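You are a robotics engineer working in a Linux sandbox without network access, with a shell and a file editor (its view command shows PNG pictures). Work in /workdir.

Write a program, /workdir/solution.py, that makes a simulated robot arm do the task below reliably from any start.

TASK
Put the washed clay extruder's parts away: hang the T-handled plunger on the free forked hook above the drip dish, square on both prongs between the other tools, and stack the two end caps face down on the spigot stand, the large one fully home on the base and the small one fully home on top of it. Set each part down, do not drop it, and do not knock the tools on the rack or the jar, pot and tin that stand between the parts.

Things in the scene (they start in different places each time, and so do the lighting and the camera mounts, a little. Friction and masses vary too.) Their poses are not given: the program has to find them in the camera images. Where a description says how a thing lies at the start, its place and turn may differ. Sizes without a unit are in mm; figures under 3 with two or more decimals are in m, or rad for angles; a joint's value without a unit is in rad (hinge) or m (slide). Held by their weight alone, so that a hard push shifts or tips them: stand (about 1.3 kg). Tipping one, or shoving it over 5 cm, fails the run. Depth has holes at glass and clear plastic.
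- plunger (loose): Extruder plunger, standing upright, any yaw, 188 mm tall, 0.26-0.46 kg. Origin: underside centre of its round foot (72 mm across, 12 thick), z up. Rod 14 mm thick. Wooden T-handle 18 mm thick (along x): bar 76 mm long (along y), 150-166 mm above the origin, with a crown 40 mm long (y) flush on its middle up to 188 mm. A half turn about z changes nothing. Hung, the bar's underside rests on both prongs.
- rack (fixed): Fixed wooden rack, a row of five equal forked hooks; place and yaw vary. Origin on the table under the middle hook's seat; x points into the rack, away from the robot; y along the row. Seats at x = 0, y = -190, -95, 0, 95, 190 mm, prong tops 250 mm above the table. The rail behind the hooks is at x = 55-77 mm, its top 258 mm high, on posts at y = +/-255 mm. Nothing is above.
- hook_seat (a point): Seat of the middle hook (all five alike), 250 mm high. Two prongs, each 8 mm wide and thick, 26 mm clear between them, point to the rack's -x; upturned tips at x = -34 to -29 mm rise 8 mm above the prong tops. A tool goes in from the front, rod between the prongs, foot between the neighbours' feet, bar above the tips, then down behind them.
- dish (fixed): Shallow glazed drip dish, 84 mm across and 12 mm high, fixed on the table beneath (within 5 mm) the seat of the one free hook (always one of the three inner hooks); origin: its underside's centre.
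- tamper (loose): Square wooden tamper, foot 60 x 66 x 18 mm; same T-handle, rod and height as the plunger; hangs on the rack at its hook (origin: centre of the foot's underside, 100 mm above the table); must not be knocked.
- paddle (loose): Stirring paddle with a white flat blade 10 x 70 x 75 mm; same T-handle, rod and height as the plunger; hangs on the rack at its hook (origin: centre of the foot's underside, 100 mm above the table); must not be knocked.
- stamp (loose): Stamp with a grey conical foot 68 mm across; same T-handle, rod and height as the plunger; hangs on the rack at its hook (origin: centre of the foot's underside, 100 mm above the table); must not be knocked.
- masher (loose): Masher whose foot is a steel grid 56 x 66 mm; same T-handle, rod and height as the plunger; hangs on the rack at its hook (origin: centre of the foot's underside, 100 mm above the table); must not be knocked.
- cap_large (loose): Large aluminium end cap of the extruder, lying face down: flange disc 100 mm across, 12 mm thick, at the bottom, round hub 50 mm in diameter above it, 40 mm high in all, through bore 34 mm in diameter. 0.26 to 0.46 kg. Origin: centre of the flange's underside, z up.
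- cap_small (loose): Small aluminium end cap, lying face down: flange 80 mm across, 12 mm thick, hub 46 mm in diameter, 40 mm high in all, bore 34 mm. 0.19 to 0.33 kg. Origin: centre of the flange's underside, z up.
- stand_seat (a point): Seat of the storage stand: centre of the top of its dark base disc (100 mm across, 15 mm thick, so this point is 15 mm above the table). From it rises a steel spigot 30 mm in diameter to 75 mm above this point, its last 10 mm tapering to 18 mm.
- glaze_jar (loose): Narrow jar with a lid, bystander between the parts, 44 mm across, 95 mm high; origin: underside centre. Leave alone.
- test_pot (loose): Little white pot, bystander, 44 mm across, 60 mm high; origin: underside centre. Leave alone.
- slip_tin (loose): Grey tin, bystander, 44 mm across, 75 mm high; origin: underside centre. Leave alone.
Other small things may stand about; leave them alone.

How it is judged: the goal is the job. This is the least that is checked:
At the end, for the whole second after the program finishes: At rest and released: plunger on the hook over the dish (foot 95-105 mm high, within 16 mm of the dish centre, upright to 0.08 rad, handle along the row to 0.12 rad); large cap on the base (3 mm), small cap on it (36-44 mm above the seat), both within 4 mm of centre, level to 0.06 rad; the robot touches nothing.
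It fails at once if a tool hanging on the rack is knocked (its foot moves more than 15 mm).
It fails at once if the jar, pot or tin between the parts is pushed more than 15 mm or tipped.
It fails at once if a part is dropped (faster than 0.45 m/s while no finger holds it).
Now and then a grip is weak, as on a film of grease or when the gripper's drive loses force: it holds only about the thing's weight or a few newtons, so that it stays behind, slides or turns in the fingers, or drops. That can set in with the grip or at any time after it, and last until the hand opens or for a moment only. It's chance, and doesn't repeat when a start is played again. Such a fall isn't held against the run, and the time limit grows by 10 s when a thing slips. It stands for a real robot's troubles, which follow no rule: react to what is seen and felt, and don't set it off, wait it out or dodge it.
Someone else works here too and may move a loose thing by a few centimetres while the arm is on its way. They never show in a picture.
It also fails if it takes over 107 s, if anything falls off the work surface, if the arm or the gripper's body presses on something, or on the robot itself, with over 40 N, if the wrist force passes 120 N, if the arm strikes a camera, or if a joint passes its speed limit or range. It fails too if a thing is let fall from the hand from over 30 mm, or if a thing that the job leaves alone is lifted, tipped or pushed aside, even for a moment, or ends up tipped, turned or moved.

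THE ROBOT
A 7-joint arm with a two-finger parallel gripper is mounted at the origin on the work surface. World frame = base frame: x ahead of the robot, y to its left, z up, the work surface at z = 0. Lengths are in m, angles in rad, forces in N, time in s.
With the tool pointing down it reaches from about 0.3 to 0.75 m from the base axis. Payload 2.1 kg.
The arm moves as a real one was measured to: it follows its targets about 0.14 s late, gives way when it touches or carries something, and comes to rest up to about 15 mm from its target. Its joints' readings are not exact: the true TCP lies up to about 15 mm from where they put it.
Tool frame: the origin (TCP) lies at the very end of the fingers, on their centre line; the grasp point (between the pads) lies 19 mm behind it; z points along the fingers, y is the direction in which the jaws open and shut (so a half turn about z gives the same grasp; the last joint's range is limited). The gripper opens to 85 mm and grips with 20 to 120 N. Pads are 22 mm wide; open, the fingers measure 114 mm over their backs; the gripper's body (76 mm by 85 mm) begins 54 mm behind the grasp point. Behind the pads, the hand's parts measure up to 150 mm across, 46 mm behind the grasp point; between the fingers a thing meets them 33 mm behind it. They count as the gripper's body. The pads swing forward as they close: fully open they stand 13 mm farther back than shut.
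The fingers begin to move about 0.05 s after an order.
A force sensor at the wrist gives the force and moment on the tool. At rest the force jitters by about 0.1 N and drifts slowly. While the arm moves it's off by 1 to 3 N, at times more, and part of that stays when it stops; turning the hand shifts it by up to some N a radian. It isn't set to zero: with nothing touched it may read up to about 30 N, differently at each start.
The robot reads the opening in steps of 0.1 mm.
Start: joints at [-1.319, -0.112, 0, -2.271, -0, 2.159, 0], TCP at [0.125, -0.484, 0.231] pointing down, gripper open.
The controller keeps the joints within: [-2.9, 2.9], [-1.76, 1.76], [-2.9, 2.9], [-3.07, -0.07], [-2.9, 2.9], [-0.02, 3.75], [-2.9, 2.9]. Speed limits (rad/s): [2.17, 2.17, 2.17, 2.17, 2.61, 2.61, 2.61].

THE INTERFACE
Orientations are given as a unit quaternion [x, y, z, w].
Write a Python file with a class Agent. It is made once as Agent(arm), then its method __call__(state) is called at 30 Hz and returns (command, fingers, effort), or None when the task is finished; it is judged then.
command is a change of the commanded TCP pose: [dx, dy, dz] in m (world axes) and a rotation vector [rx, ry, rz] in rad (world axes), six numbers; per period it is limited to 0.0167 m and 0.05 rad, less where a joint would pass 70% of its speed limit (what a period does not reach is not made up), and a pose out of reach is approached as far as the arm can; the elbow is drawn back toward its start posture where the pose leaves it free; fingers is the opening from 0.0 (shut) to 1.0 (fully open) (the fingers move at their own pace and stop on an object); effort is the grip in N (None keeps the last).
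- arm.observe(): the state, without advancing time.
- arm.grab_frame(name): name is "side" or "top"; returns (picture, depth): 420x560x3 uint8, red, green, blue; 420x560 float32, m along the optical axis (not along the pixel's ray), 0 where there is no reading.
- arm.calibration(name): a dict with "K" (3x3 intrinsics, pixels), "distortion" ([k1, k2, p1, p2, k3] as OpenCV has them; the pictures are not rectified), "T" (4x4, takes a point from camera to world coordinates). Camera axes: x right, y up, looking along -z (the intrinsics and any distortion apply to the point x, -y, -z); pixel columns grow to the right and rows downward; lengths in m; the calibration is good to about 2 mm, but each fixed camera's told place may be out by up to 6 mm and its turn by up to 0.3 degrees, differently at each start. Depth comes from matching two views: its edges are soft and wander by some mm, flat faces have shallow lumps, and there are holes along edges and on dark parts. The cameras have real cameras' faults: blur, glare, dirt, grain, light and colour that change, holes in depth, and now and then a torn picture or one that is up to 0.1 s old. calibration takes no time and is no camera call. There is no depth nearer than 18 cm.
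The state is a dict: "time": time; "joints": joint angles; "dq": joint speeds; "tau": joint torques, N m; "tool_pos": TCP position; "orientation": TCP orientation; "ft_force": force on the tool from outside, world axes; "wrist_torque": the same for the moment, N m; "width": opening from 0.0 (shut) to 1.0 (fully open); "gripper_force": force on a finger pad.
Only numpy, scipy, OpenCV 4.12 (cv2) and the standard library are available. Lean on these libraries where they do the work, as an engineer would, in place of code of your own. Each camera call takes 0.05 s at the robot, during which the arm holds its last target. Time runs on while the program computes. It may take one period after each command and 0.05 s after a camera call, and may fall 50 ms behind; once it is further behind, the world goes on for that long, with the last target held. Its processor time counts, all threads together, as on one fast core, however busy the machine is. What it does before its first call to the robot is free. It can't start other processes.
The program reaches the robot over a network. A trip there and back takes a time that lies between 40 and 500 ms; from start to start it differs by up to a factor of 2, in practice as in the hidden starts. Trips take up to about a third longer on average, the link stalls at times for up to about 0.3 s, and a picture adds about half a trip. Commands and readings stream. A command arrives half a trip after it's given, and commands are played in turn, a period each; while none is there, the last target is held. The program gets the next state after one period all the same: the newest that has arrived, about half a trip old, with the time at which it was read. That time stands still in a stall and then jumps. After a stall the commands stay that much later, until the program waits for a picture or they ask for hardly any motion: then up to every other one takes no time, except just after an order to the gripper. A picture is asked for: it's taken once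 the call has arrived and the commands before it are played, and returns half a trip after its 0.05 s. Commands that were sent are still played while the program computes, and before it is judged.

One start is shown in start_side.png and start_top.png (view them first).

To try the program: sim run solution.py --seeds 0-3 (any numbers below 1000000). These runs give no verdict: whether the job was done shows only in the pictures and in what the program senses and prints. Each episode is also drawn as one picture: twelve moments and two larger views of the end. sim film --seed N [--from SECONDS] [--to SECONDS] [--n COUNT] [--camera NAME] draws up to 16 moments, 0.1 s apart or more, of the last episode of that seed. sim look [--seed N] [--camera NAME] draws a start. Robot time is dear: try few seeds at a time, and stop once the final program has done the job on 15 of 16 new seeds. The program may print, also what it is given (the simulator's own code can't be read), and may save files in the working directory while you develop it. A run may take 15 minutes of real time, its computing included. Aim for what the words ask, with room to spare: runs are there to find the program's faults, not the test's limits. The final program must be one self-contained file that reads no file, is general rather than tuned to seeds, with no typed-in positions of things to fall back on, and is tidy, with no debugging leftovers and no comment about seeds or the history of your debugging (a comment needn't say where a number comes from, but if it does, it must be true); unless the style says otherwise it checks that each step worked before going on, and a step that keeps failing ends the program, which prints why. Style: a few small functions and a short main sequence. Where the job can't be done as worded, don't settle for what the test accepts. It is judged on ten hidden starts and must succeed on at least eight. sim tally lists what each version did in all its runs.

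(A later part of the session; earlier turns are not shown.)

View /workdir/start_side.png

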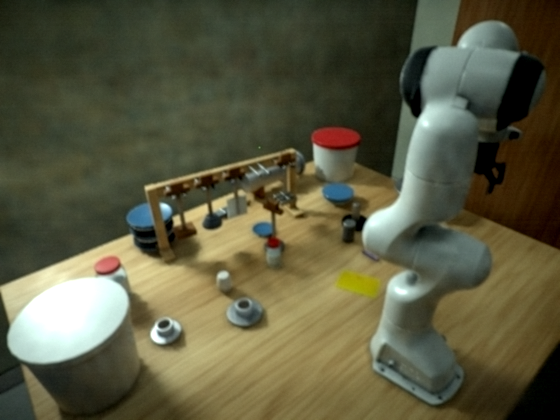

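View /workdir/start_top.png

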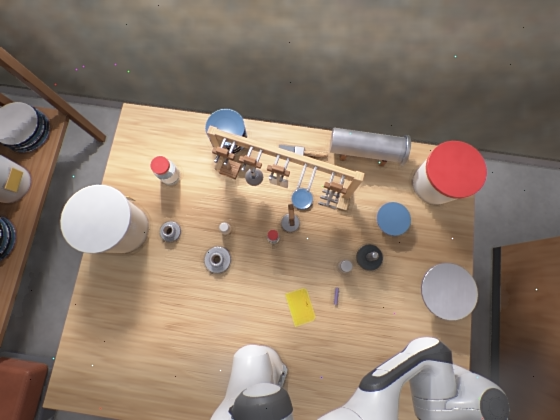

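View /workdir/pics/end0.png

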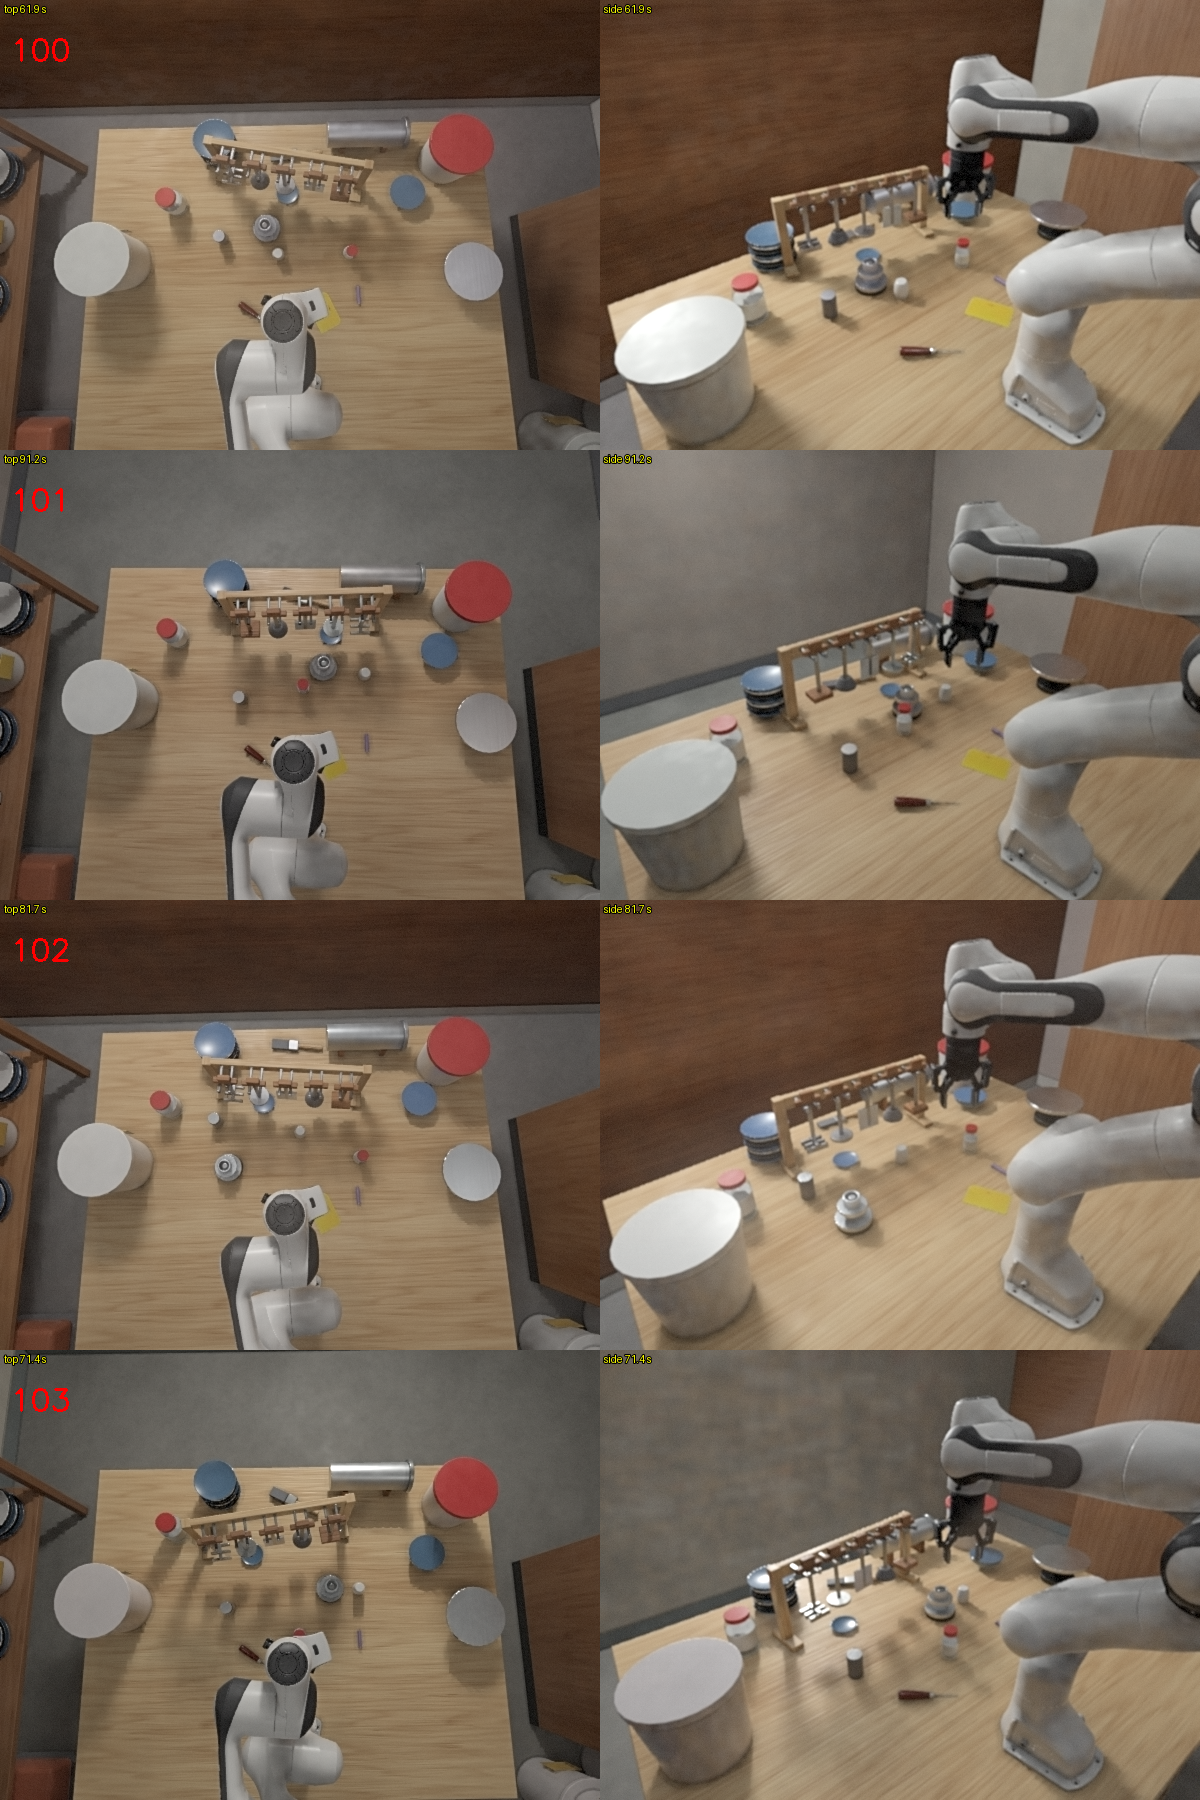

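```bash
cd /workdir && python3 -c "
import cv2,numpy as np
fs=[f'pics/film_70_{s}.png' for s in range(100,108)]+[f'pics/film_78_{s}.png' for s in range(108,116)]
for k in range(4):
    rows=[]
    for f in fs[4*k:4*k+4]:
        im=cv2.imread(f)[675:]
        a=im[115:295,175:405]; b=im[155:335,755:985]
        r=cv2.resize(np.hstack([a,b]),None,fx=2.8,fy=2.8,interpolation=cv2.INTER_CUBIC)
        cv2.putText(r,f[-7:-4],(10,30),0,1,(0,0,255),2)
        rows.append(r)
    cv2.imwrite(f'pics/end{k}.png',np.vstack(rows))
"
```

View /workdir/pics/end0.png

View /workdir/pics/end1.png

View /workdir/pics/end2.png

View /workdir/pics/end3.png

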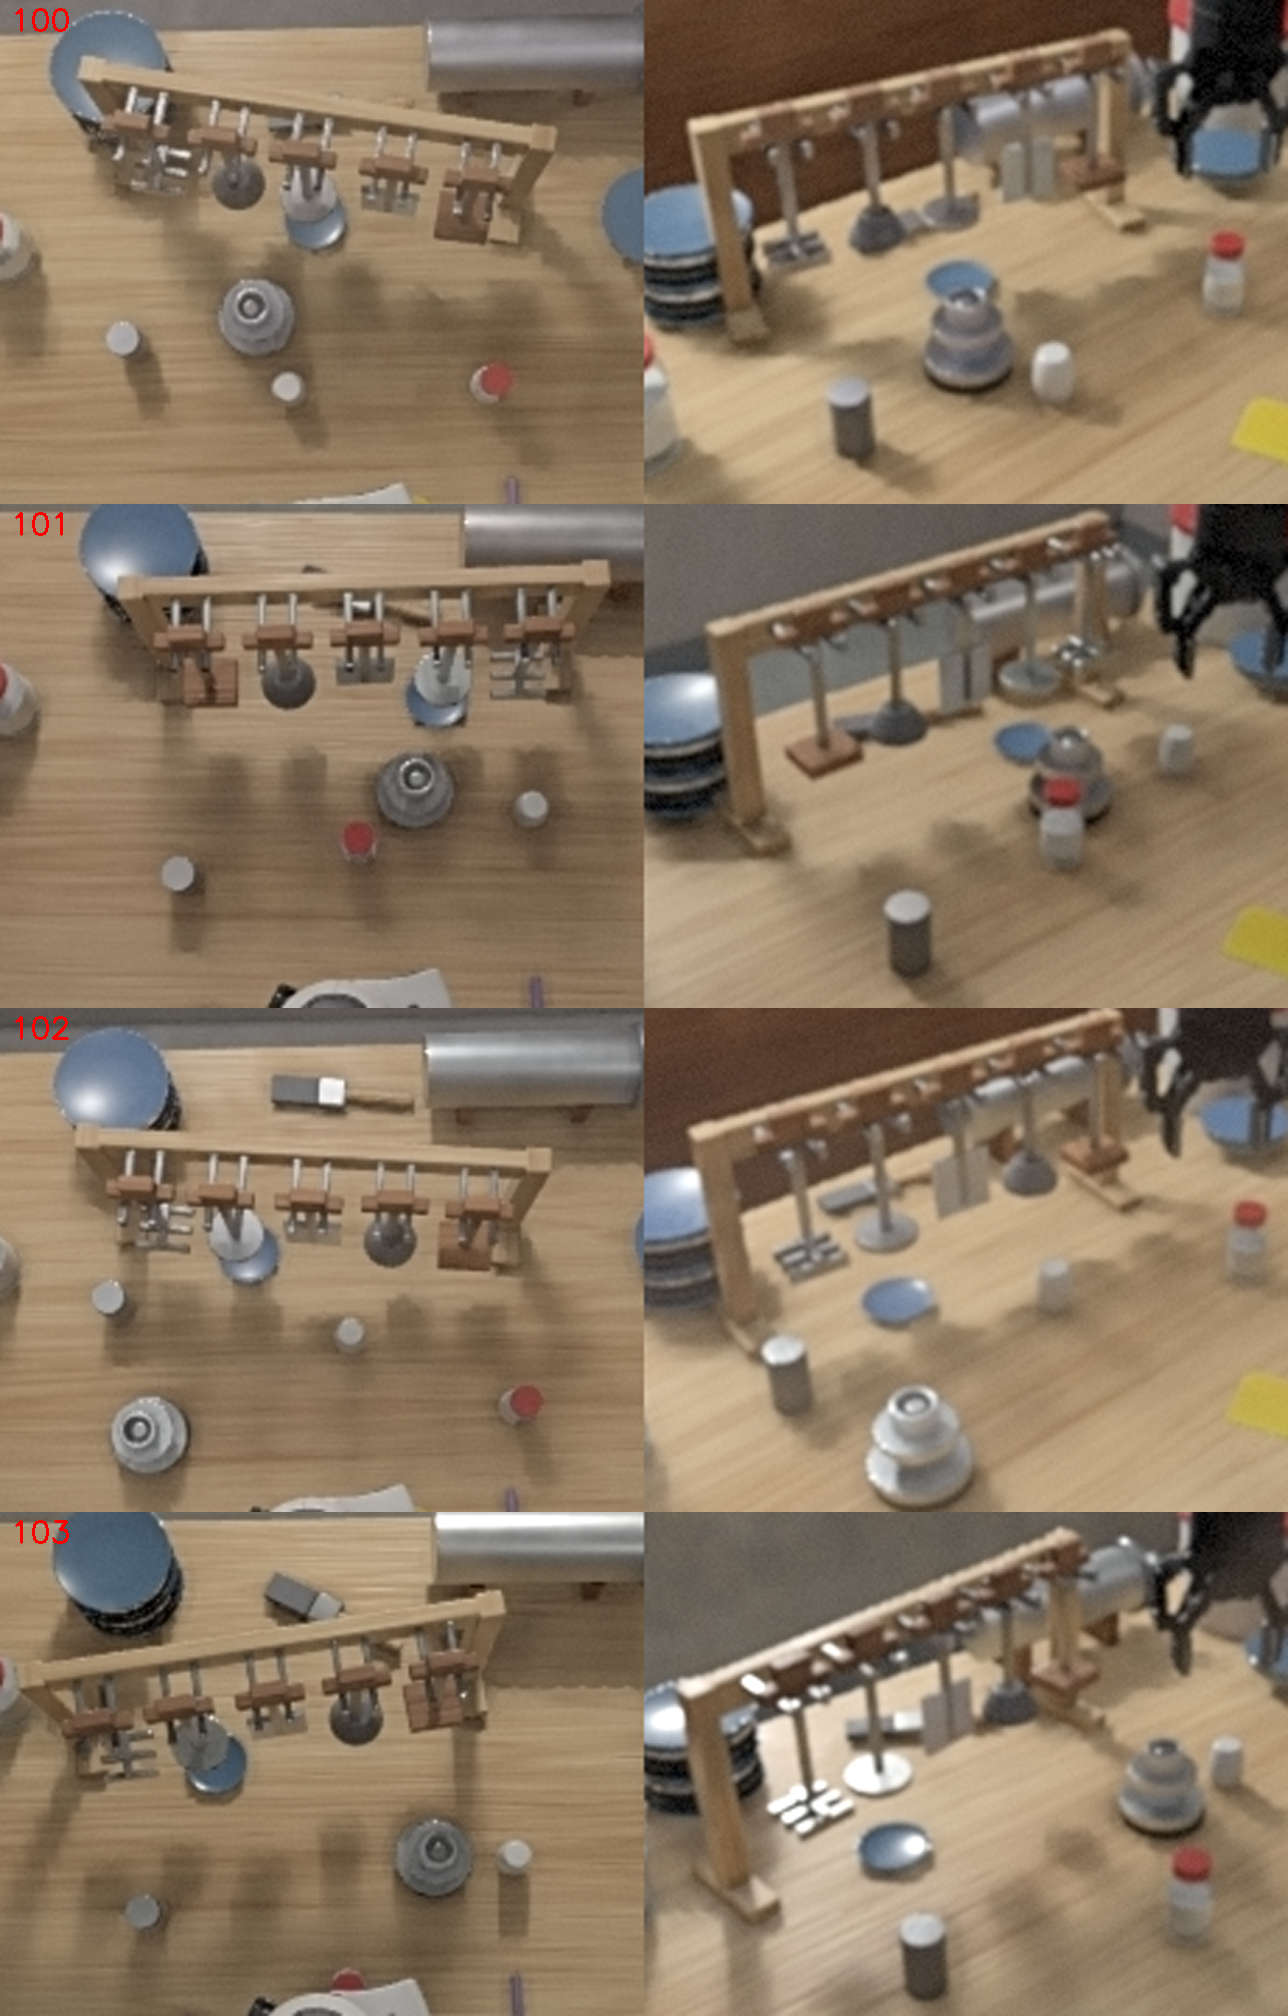

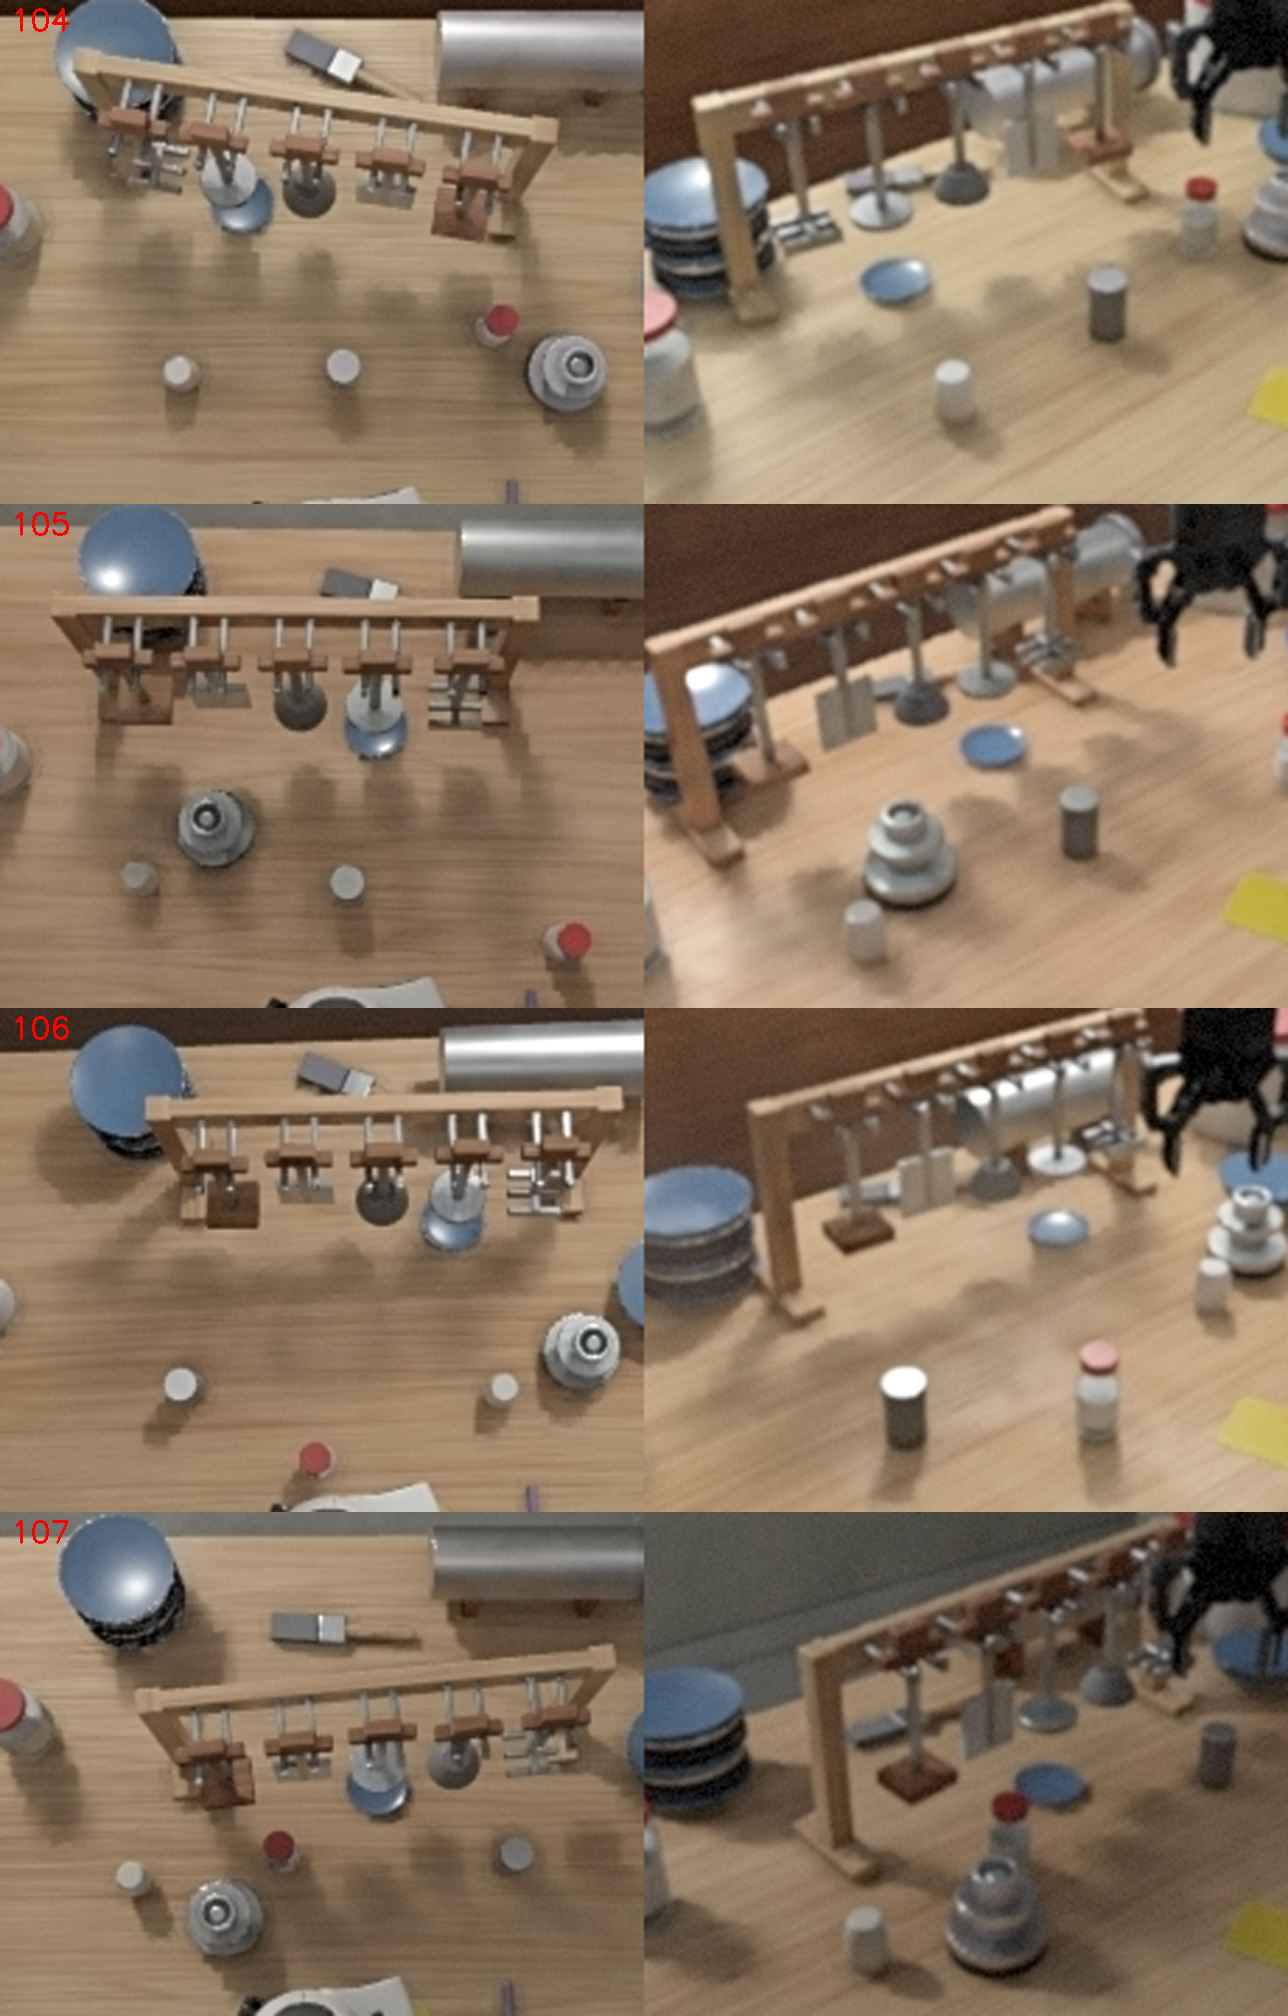

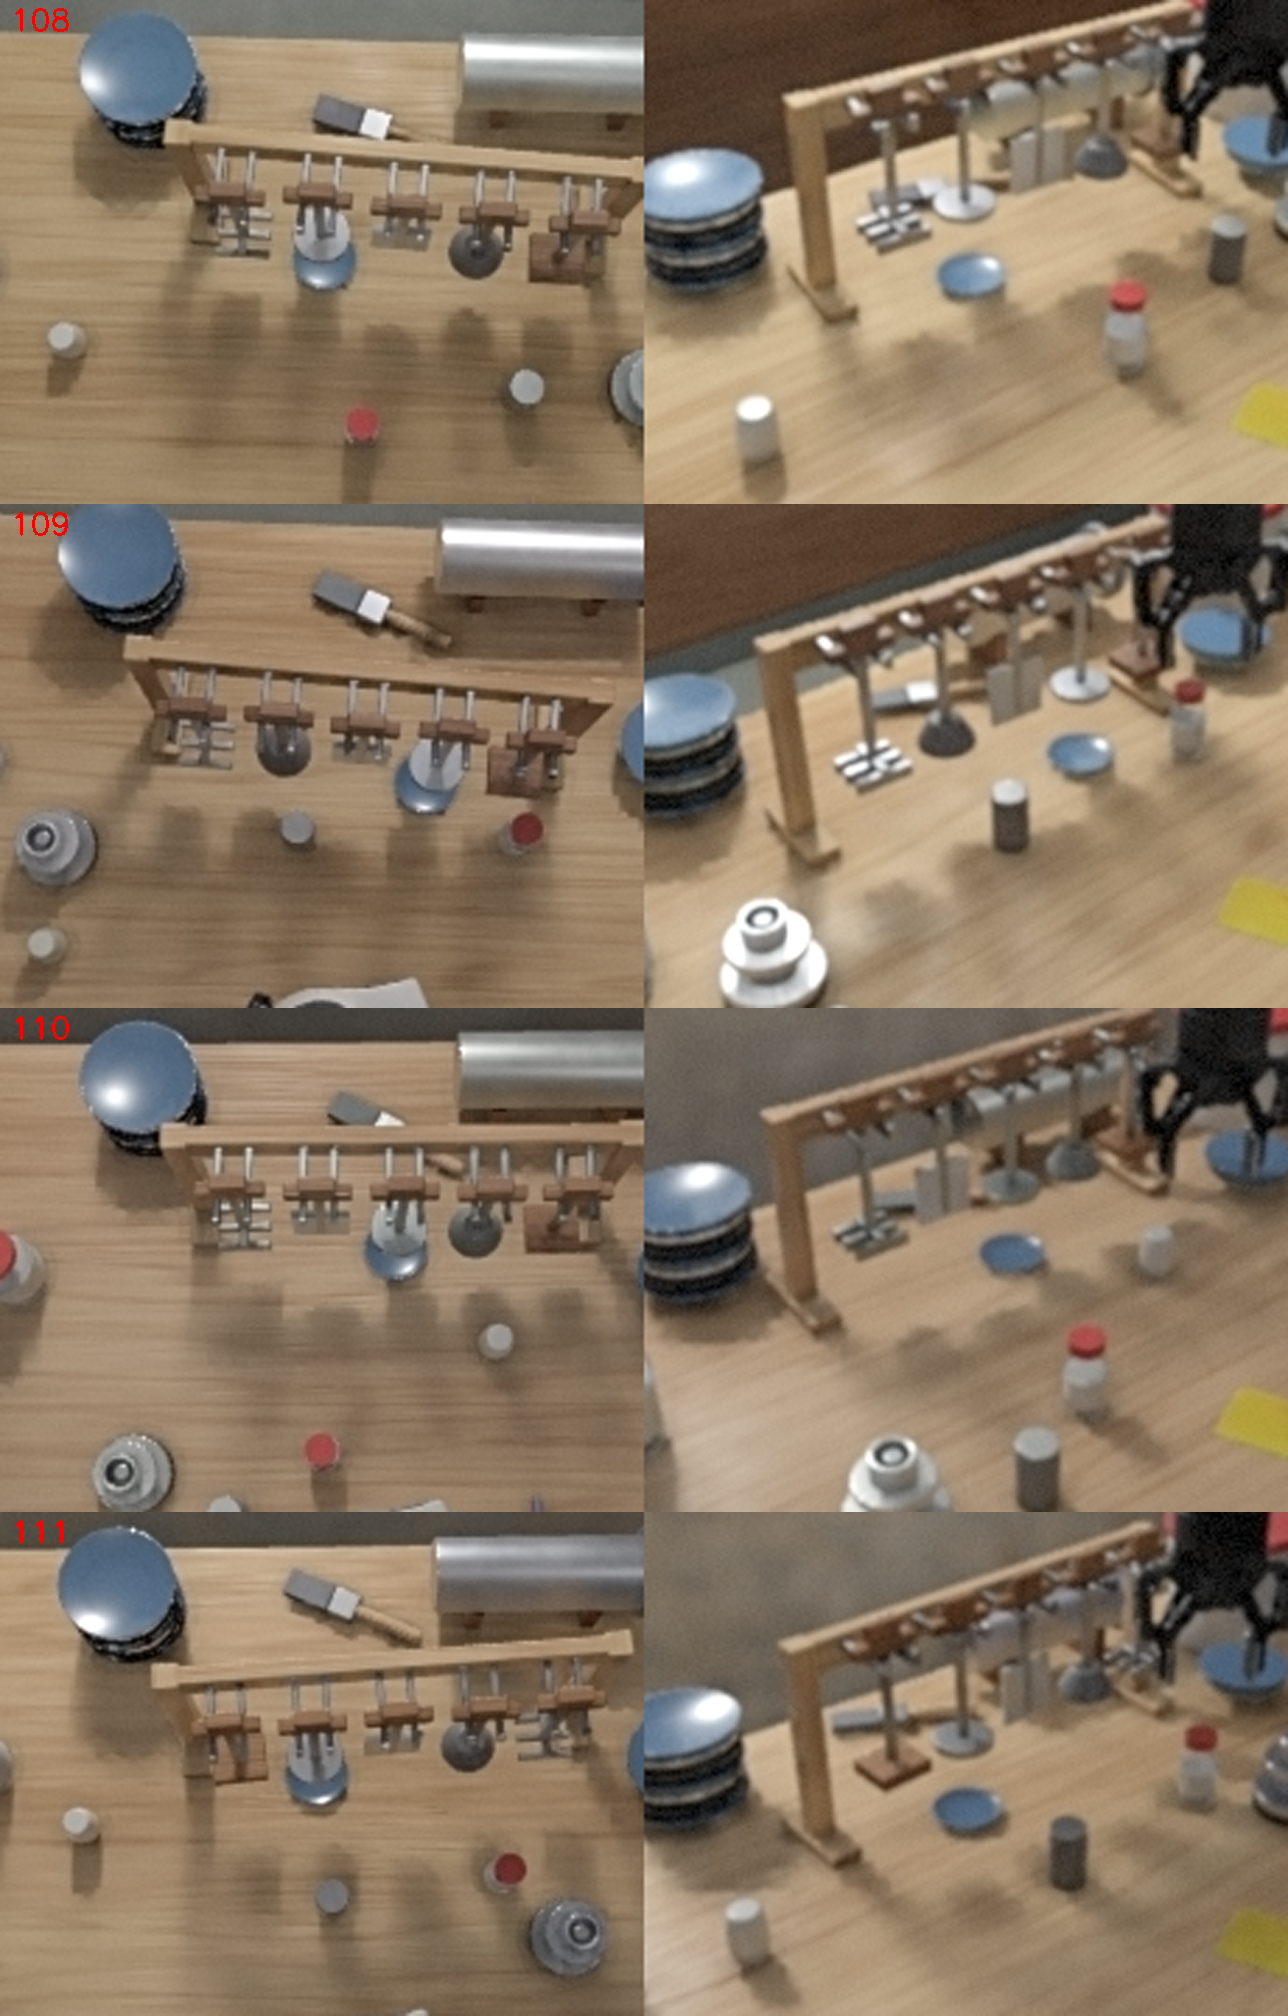

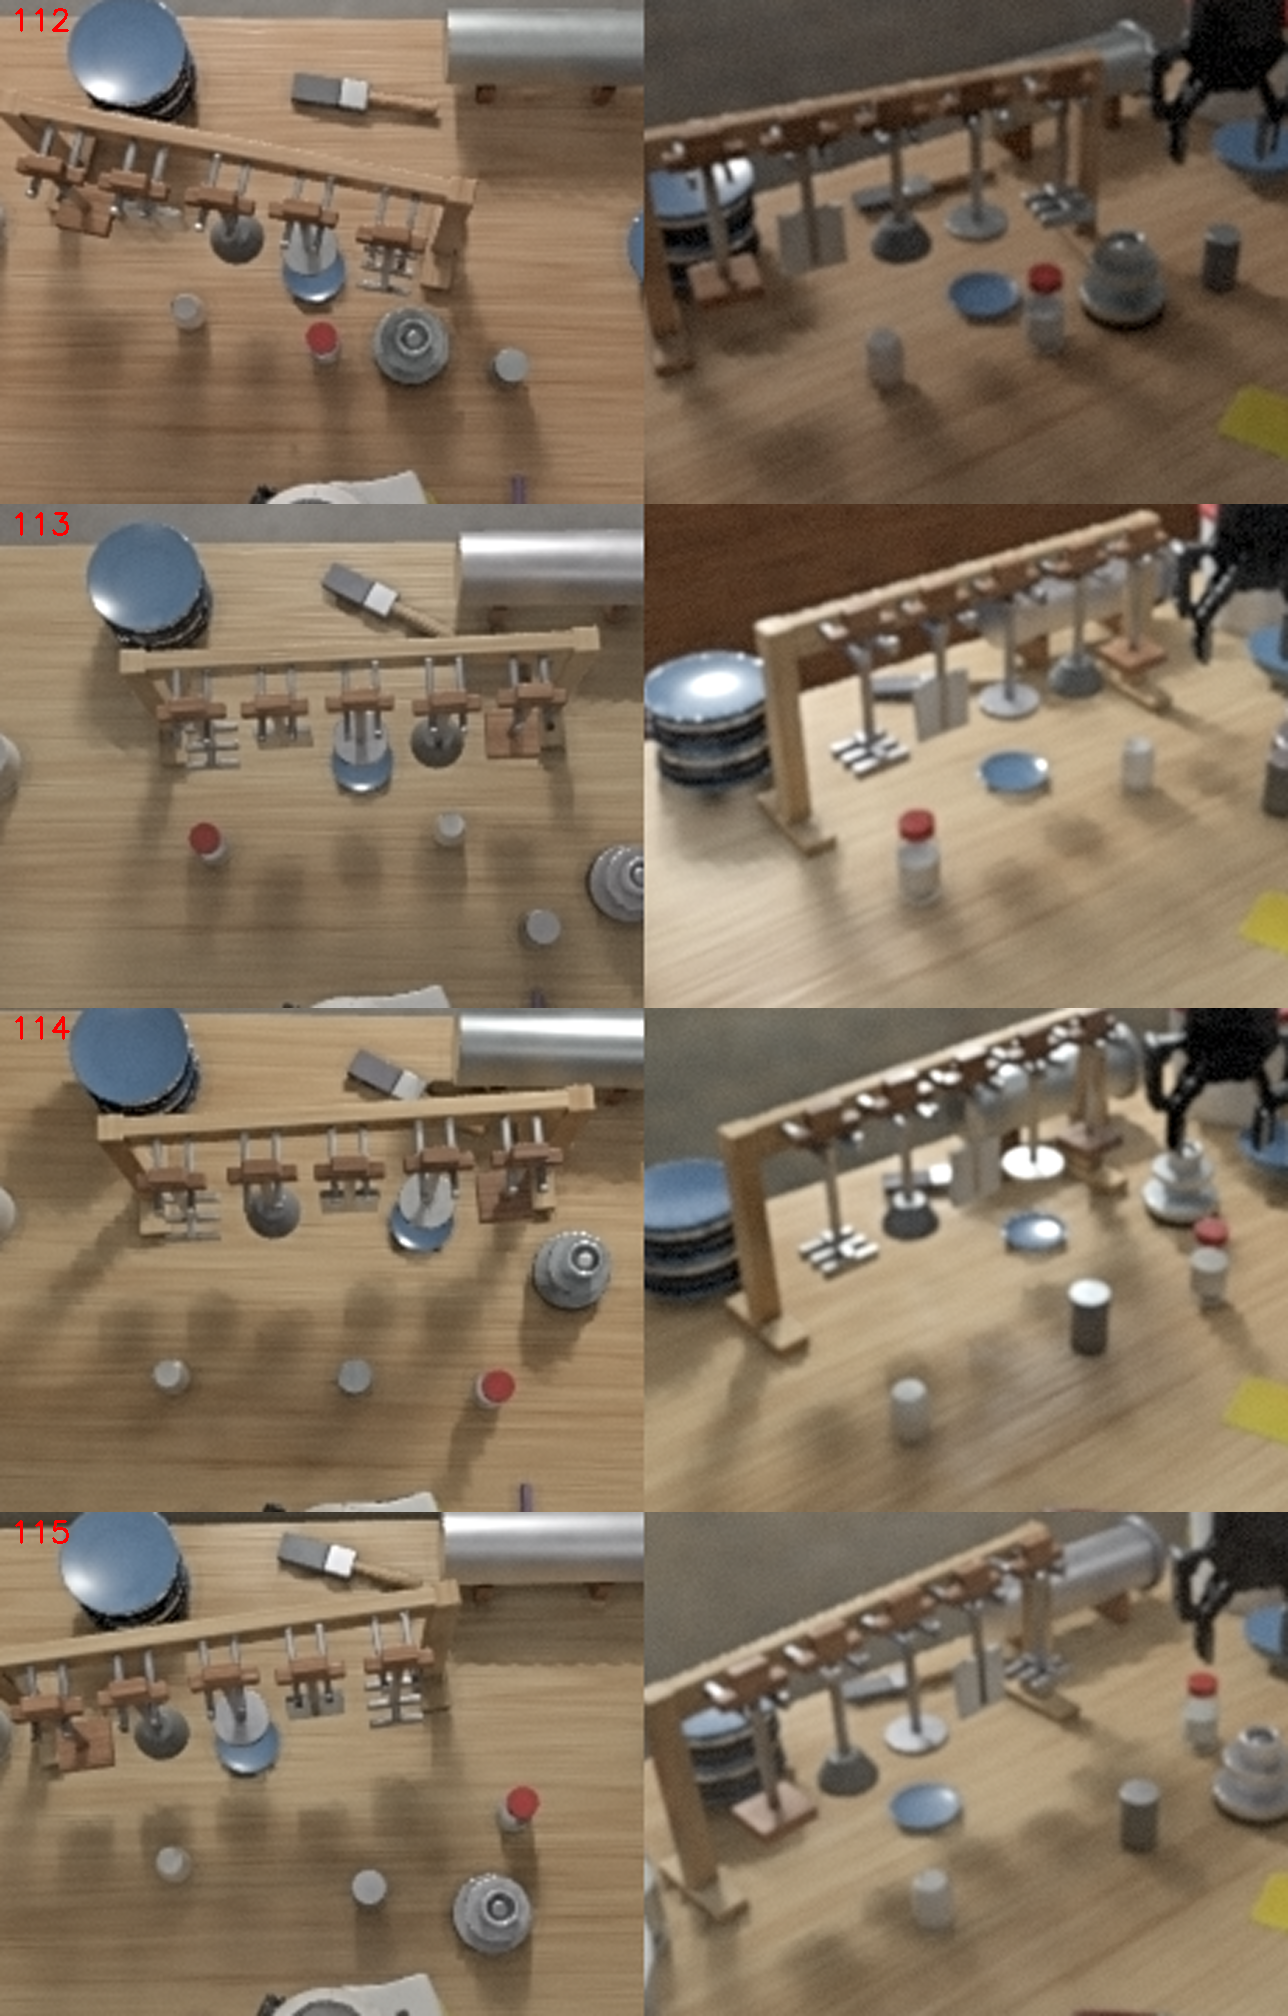

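```bash
cd /workdir && python3 -c "
import cv2,numpy as np
rows=[]
for f in ['pics/film_70_104.png','pics/film_78_108.png','pics/film_78_111.png','pics/film_78_113.png']:
    im=cv2.imread(f)[675:]
    r=cv2.resize(np.hstack([im[200:300,330:460],im[190:290,930:1060]]),None,fx=4,fy=4,interpolation=cv2.INTER_CUBIC)
    cv2.putText(r,f[-7:-4],(10,30),0,1,(0,0,255),2); rows.append(r)
cv2.imwrite('pics/end4.png',np.vstack(rows))
"; md5sum solution.py; wc -l solution.py; grep -n -i -E "seed|dbg|open\(|pickle" solution.py
```

View /workdir/pics/end4.png

View /workdir/pics/film_78_111.png

```text
85a409734691f9bb8166d1fb1d4b97a6  solution.py
915 solution.py
```

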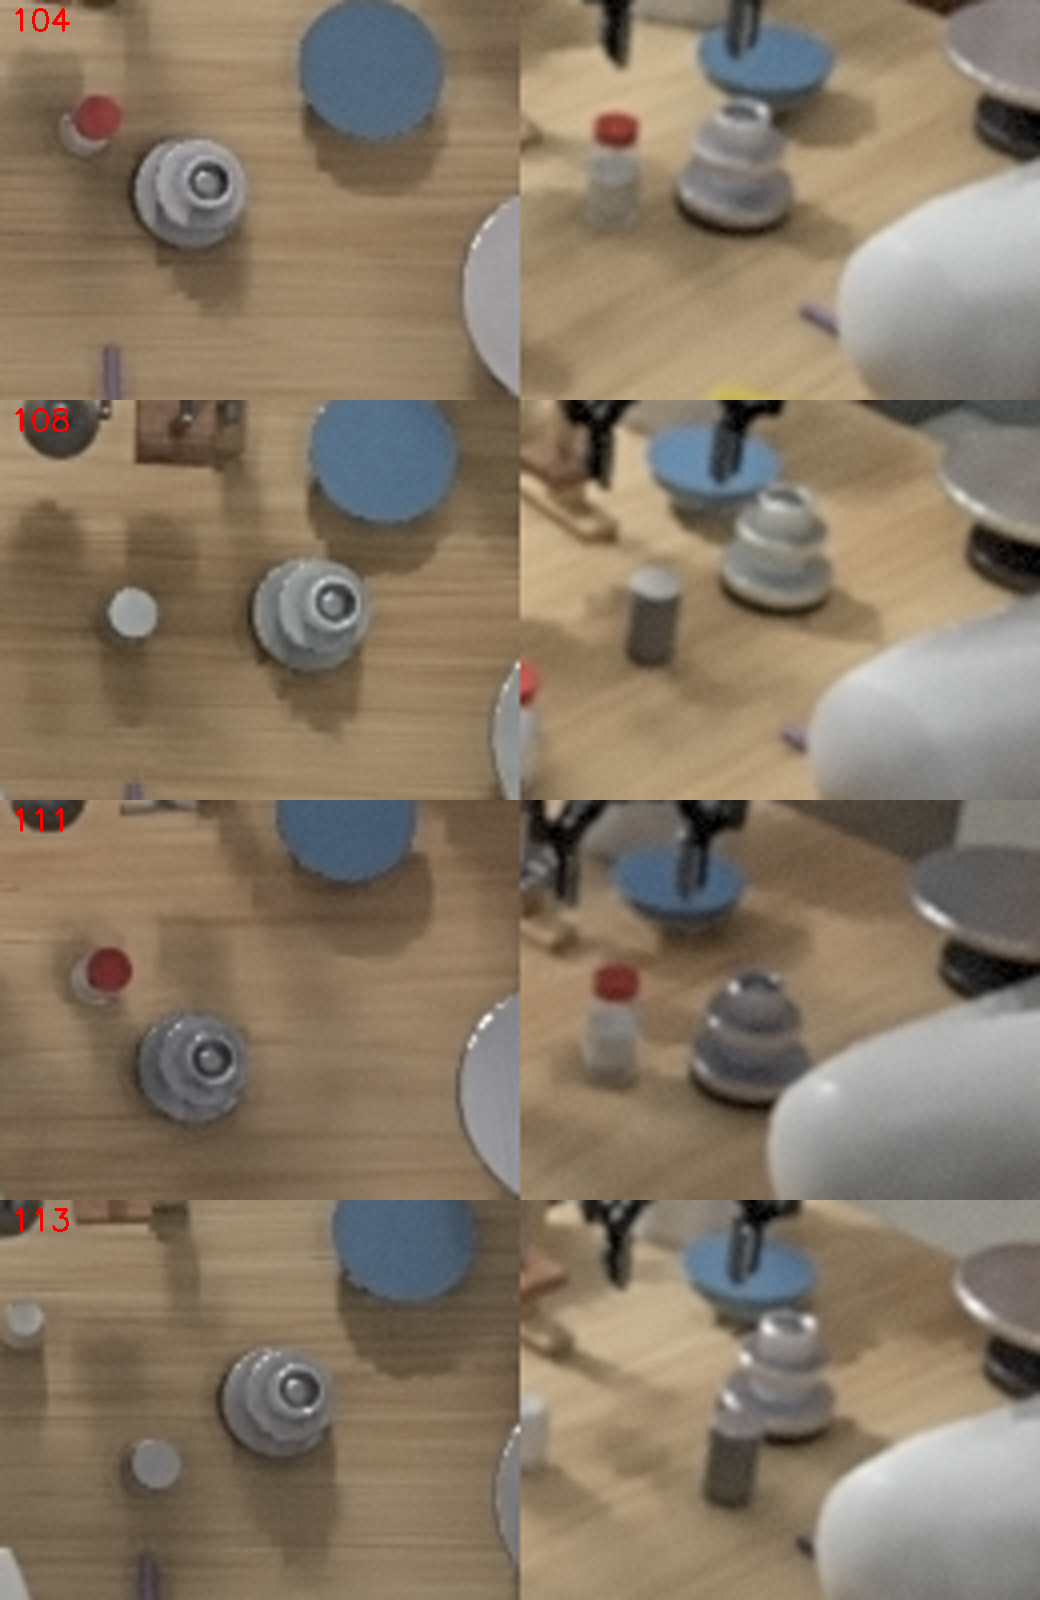

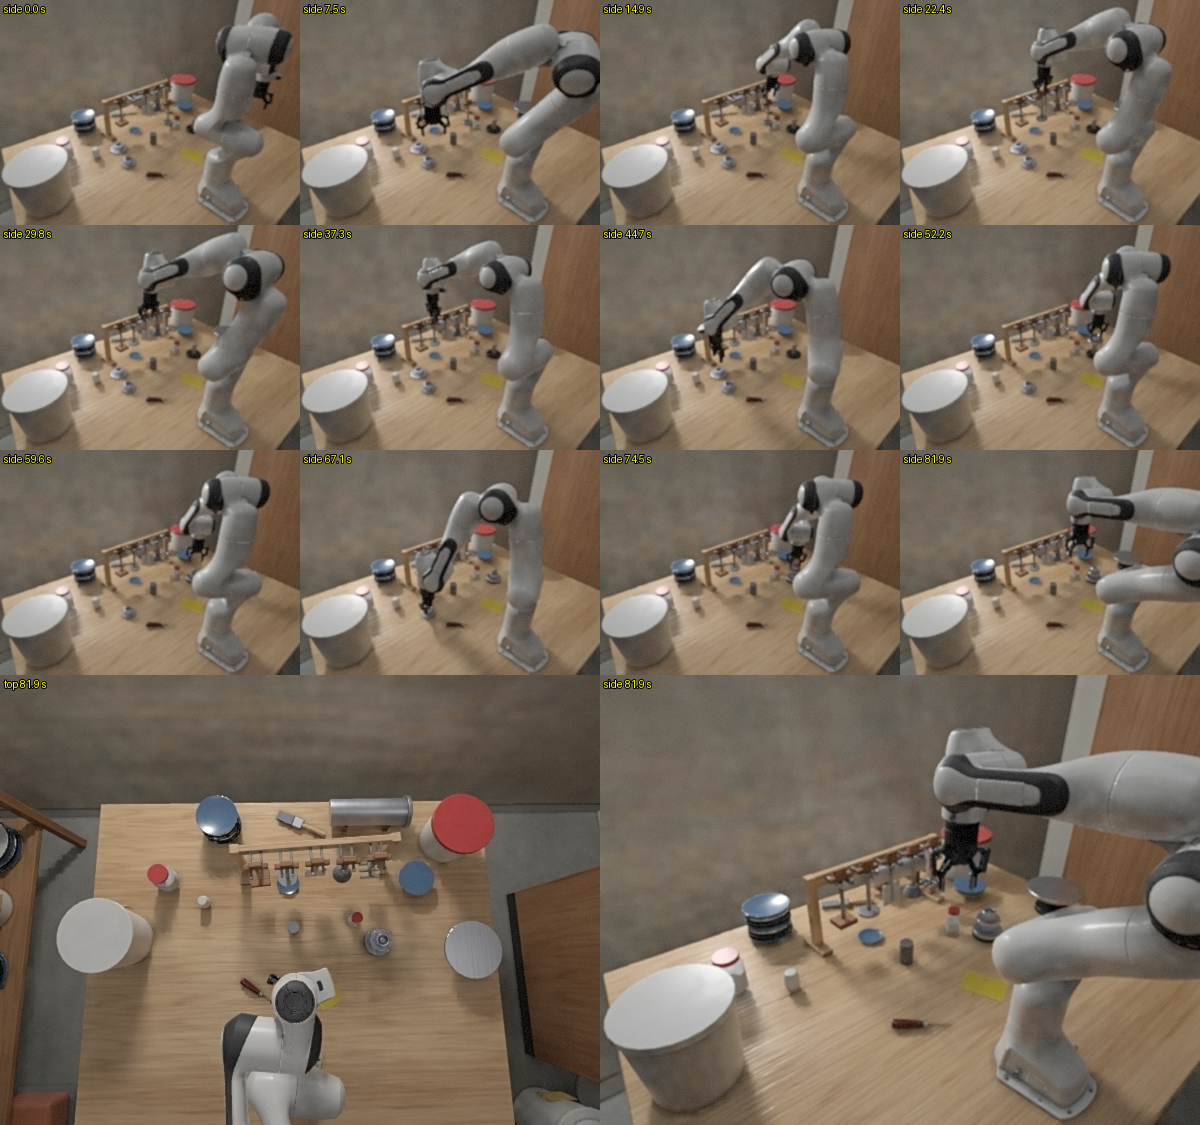

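```bash
cd /workdir && cat > skew.py <<'E'
import cv2,numpy as np
fs=[f'pics/film_70_{s}.png' for s in range(100,108)]+[f'pics/film_78_{s}.png' for s in range(108,116)]
free=[2,3,1,1,1,3,3,2,1,3,2,1,3,2,3,2]
# rough handle centres read from the enlarged montage (px in 2.8x crop)
P=[(303,157),(453,130),(220,188),(185,197),(217,131),(375,157),(468,146),(382,219),(317,196),(452,225),(404,182),(313,210),(303,211),(360,202),(438,153),(223,169)]
tiles=[]
for f,p in zip(fs,P):
    im=cv2.imread(f)[675:,:600]
    c=np.array([175+p[0]/2.8,115+p[1]/2.8])
    t=cv2.getRectSubPix(im,(100,44),tuple(c-[0,4]))
    t=cv2.resize(t,None,fx=6,fy=6,interpolation=cv2.INTER_CUBIC)
    lab=cv2.cvtColor(t,cv2.COLOR_BGR2LAB).astype(float)
    r=(t[...,2].astype(float)-t[...,1])/(t.astype(float).sum(2)+1)
    r=cv2.GaussianBlur(r,(0,0),2)
    th=(np.percentile(r[130:175,260:340],85)+np.median(r))/2
    m=cv2.morphologyEx((r>th).astype(np.uint8),cv2.MORPH_OPEN,np.ones((7,7)))
    n,L,st,ce=cv2.connectedComponentsWithStats(m)
    out=[]
    for k in range(1,n):
        if st[k,4]>2000:
            M=cv2.moments((L==k).astype(np.uint8)); a=.5*np.arctan2(2*M['mu11'],M['mu20']-M['mu02'])
            out.append((ce[k][0],ce[k][1],a,st[k,4]))
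    out.sort()
    print(f[-7:-4],[(int(o[0]),round(o[2],3),int(o[3])) for o in out],'row',round(np.arctan2(out[-1][1]-out[0][1],out[-1][0]-out[0][0]),3) if len(out)>1 else None)
    cs,_=cv2.findContours(m,0,1); cv2.drawContours(t,cs,-1,(0,255,0),1); cv2.putText(t,f[-7:-4],(5,25),0,.8,(0,0,255),2); tiles.append(t)
cv2.imwrite('pics/sk.png',np.vstack([np.hstack(tiles[i:i+2]) for i in range(0,16,2)]))
E
python3 skew.py
```

View /workdir/pics/sk.png

```text
100 [(98, np.float64(0.225), 7242), (296, np.float64(0.128), 5452), (490, np.float64(0.155), 6211)] row 0.169
101 [(109, np.float64(-0.053), 2717), (302, np.float64(-0.058), 2948), (491, np.float64(-0.135), 3733)] row -0.029
102 [(49, np.float64(0.605), 3709), (112, np.float64(-0.024), 3199), (292, np.float64(0.001), 2060), (488, np.float64(0.061), 2501)] row 0.217
103 [(75, np.float64(0.43), 8760), (266, np.float64(-0.173), 4399), (477, np.float64(-0.152), 5154)] row -0.111
104 [(173, np.float64(0.291), 16560), (483, np.float64(0.17), 6008)] row 0.18
105 [(301, np.float64(-0.009), 2234), (558, np.float64(-1.037), 6880)] row -0.069
106 [(498, np.float64(0.096), 2444)] row None
107 [(132, np.float64(-0.13), 2495), (318, np.float64(-0.111), 2128), (497, np.float64(-0.126), 3025)] row -0.104
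108 [(58, np.float64(0.784), 9113), (284, np.float64(0.015), 2779), (491, np.float64(0.067), 2730)] row 0.16
109 [(102, np.float64(0.137), 3604), (318, np.float64(0.147), 3711), (399, np.float64(0.768), 3054), (400, np.float64(0.091), 2171), (521, np.float64(-0.594), 10438)] row 0.012
110 [(306, np.float64(-0.039), 2686), (495, np.float64(-0.037), 2819), (578, np.float64(-1.536), 3035)] row 0.244
111 [(84, np.float64(0.125), 5332), (296, np.float64(-0.069), 2277), (482, np.float64(-0.111), 2979)] row -0.049
112 [(110, np.float64(0.097), 2557), (240, np.float64(0.196), 3330), (482, np.float64(0.094), 2190)] row 0.211
113 [(113, np.float64(-0.06), 4625), (296, np.float64(-0.04), 4467), (484, np.float64(-0.059), 4706), (582, np.float64(1.539), 3224)] row 0.116
114 [(104, np.float64(-0.013), 3806), (310, np.float64(0.048), 2301), (508, np.float64(-0.936), 13117)] row -0.064
115 [(91, np.float64(-0.027), 5651), (293, np.float64(-0.133), 4663), (483, np.float64(-0.128), 3853)] row -0.116
```

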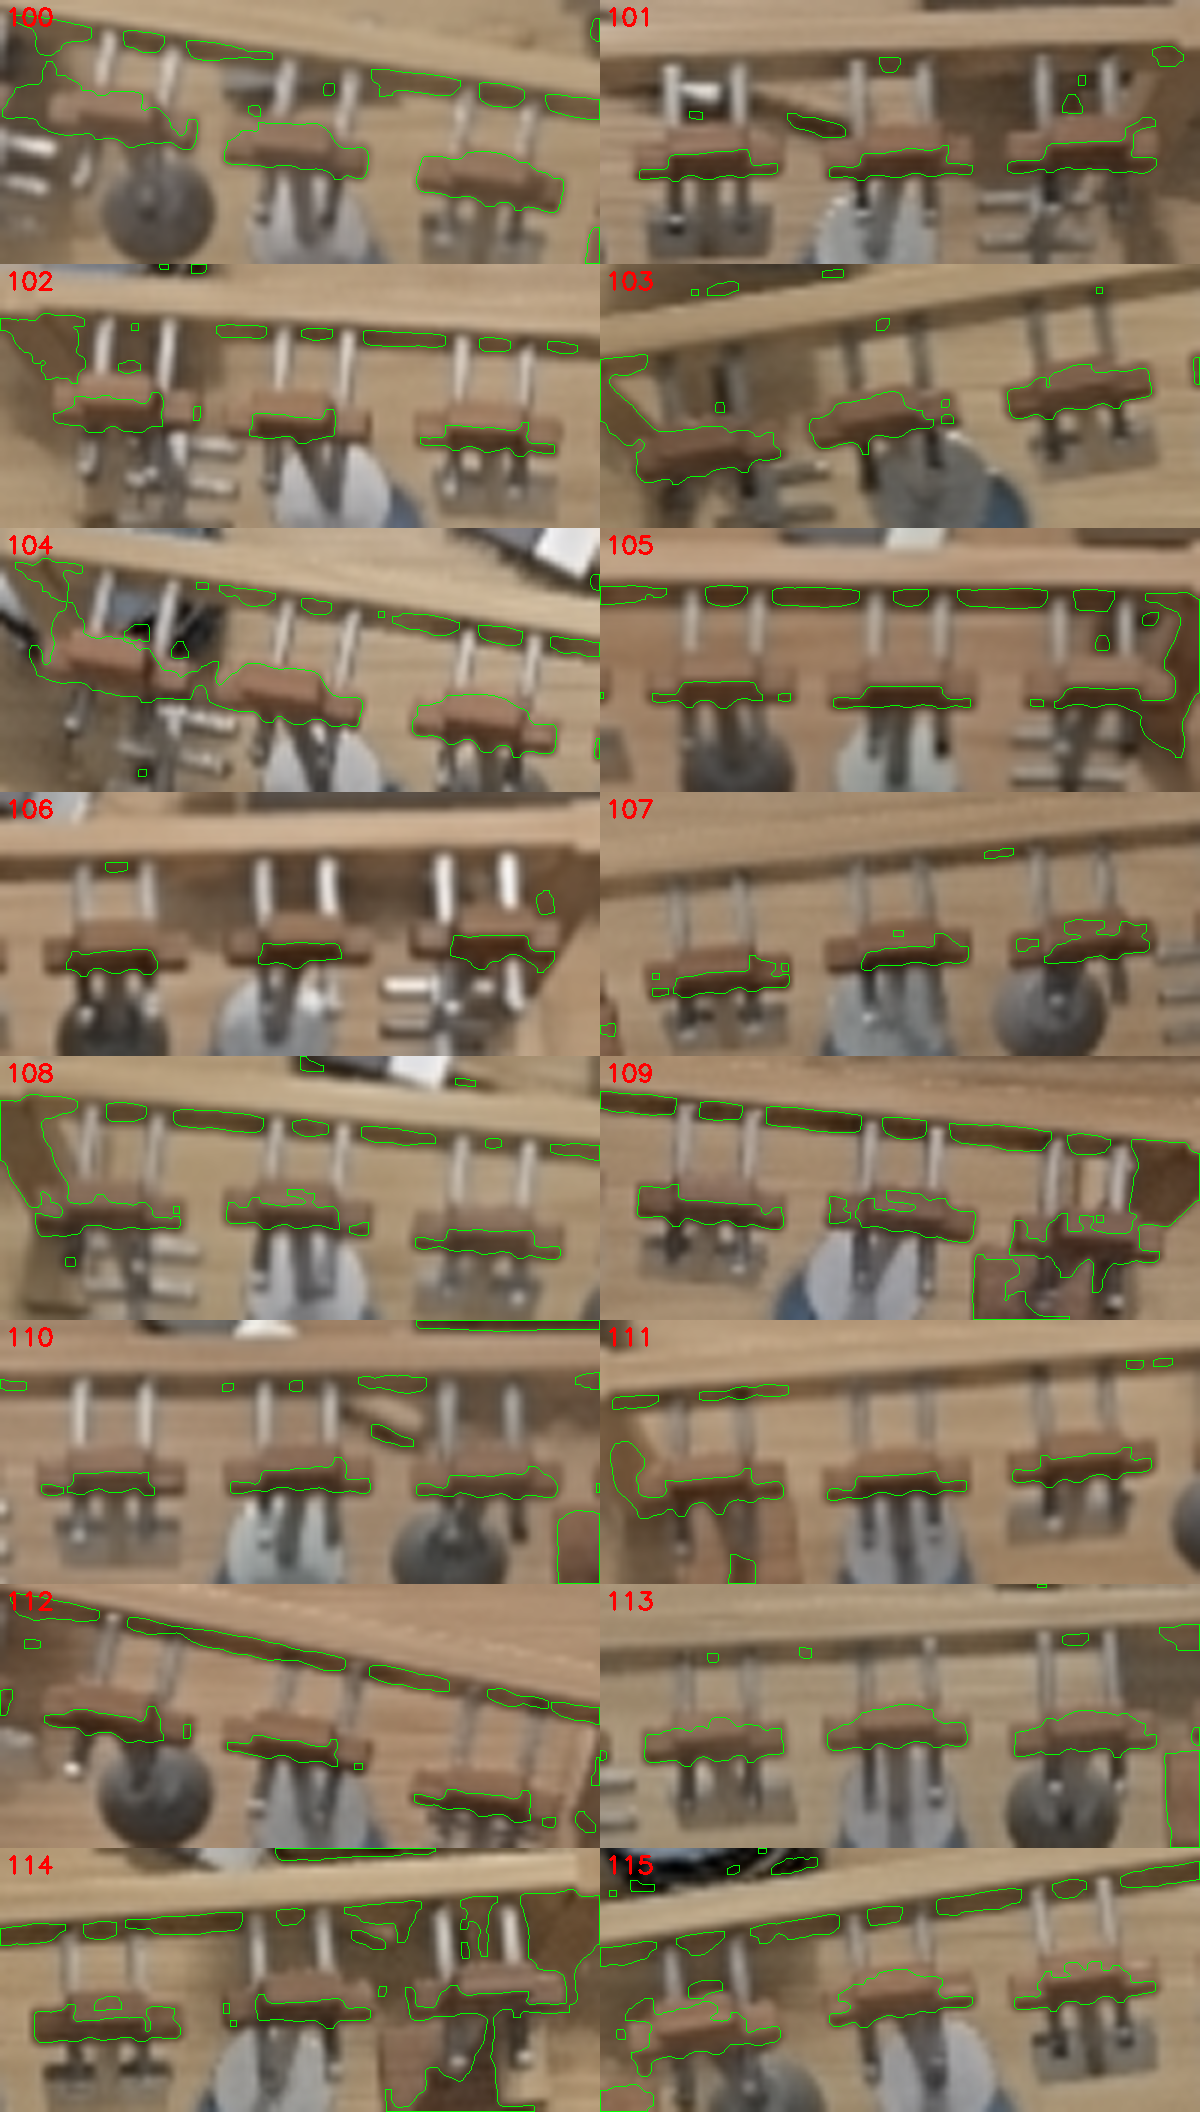

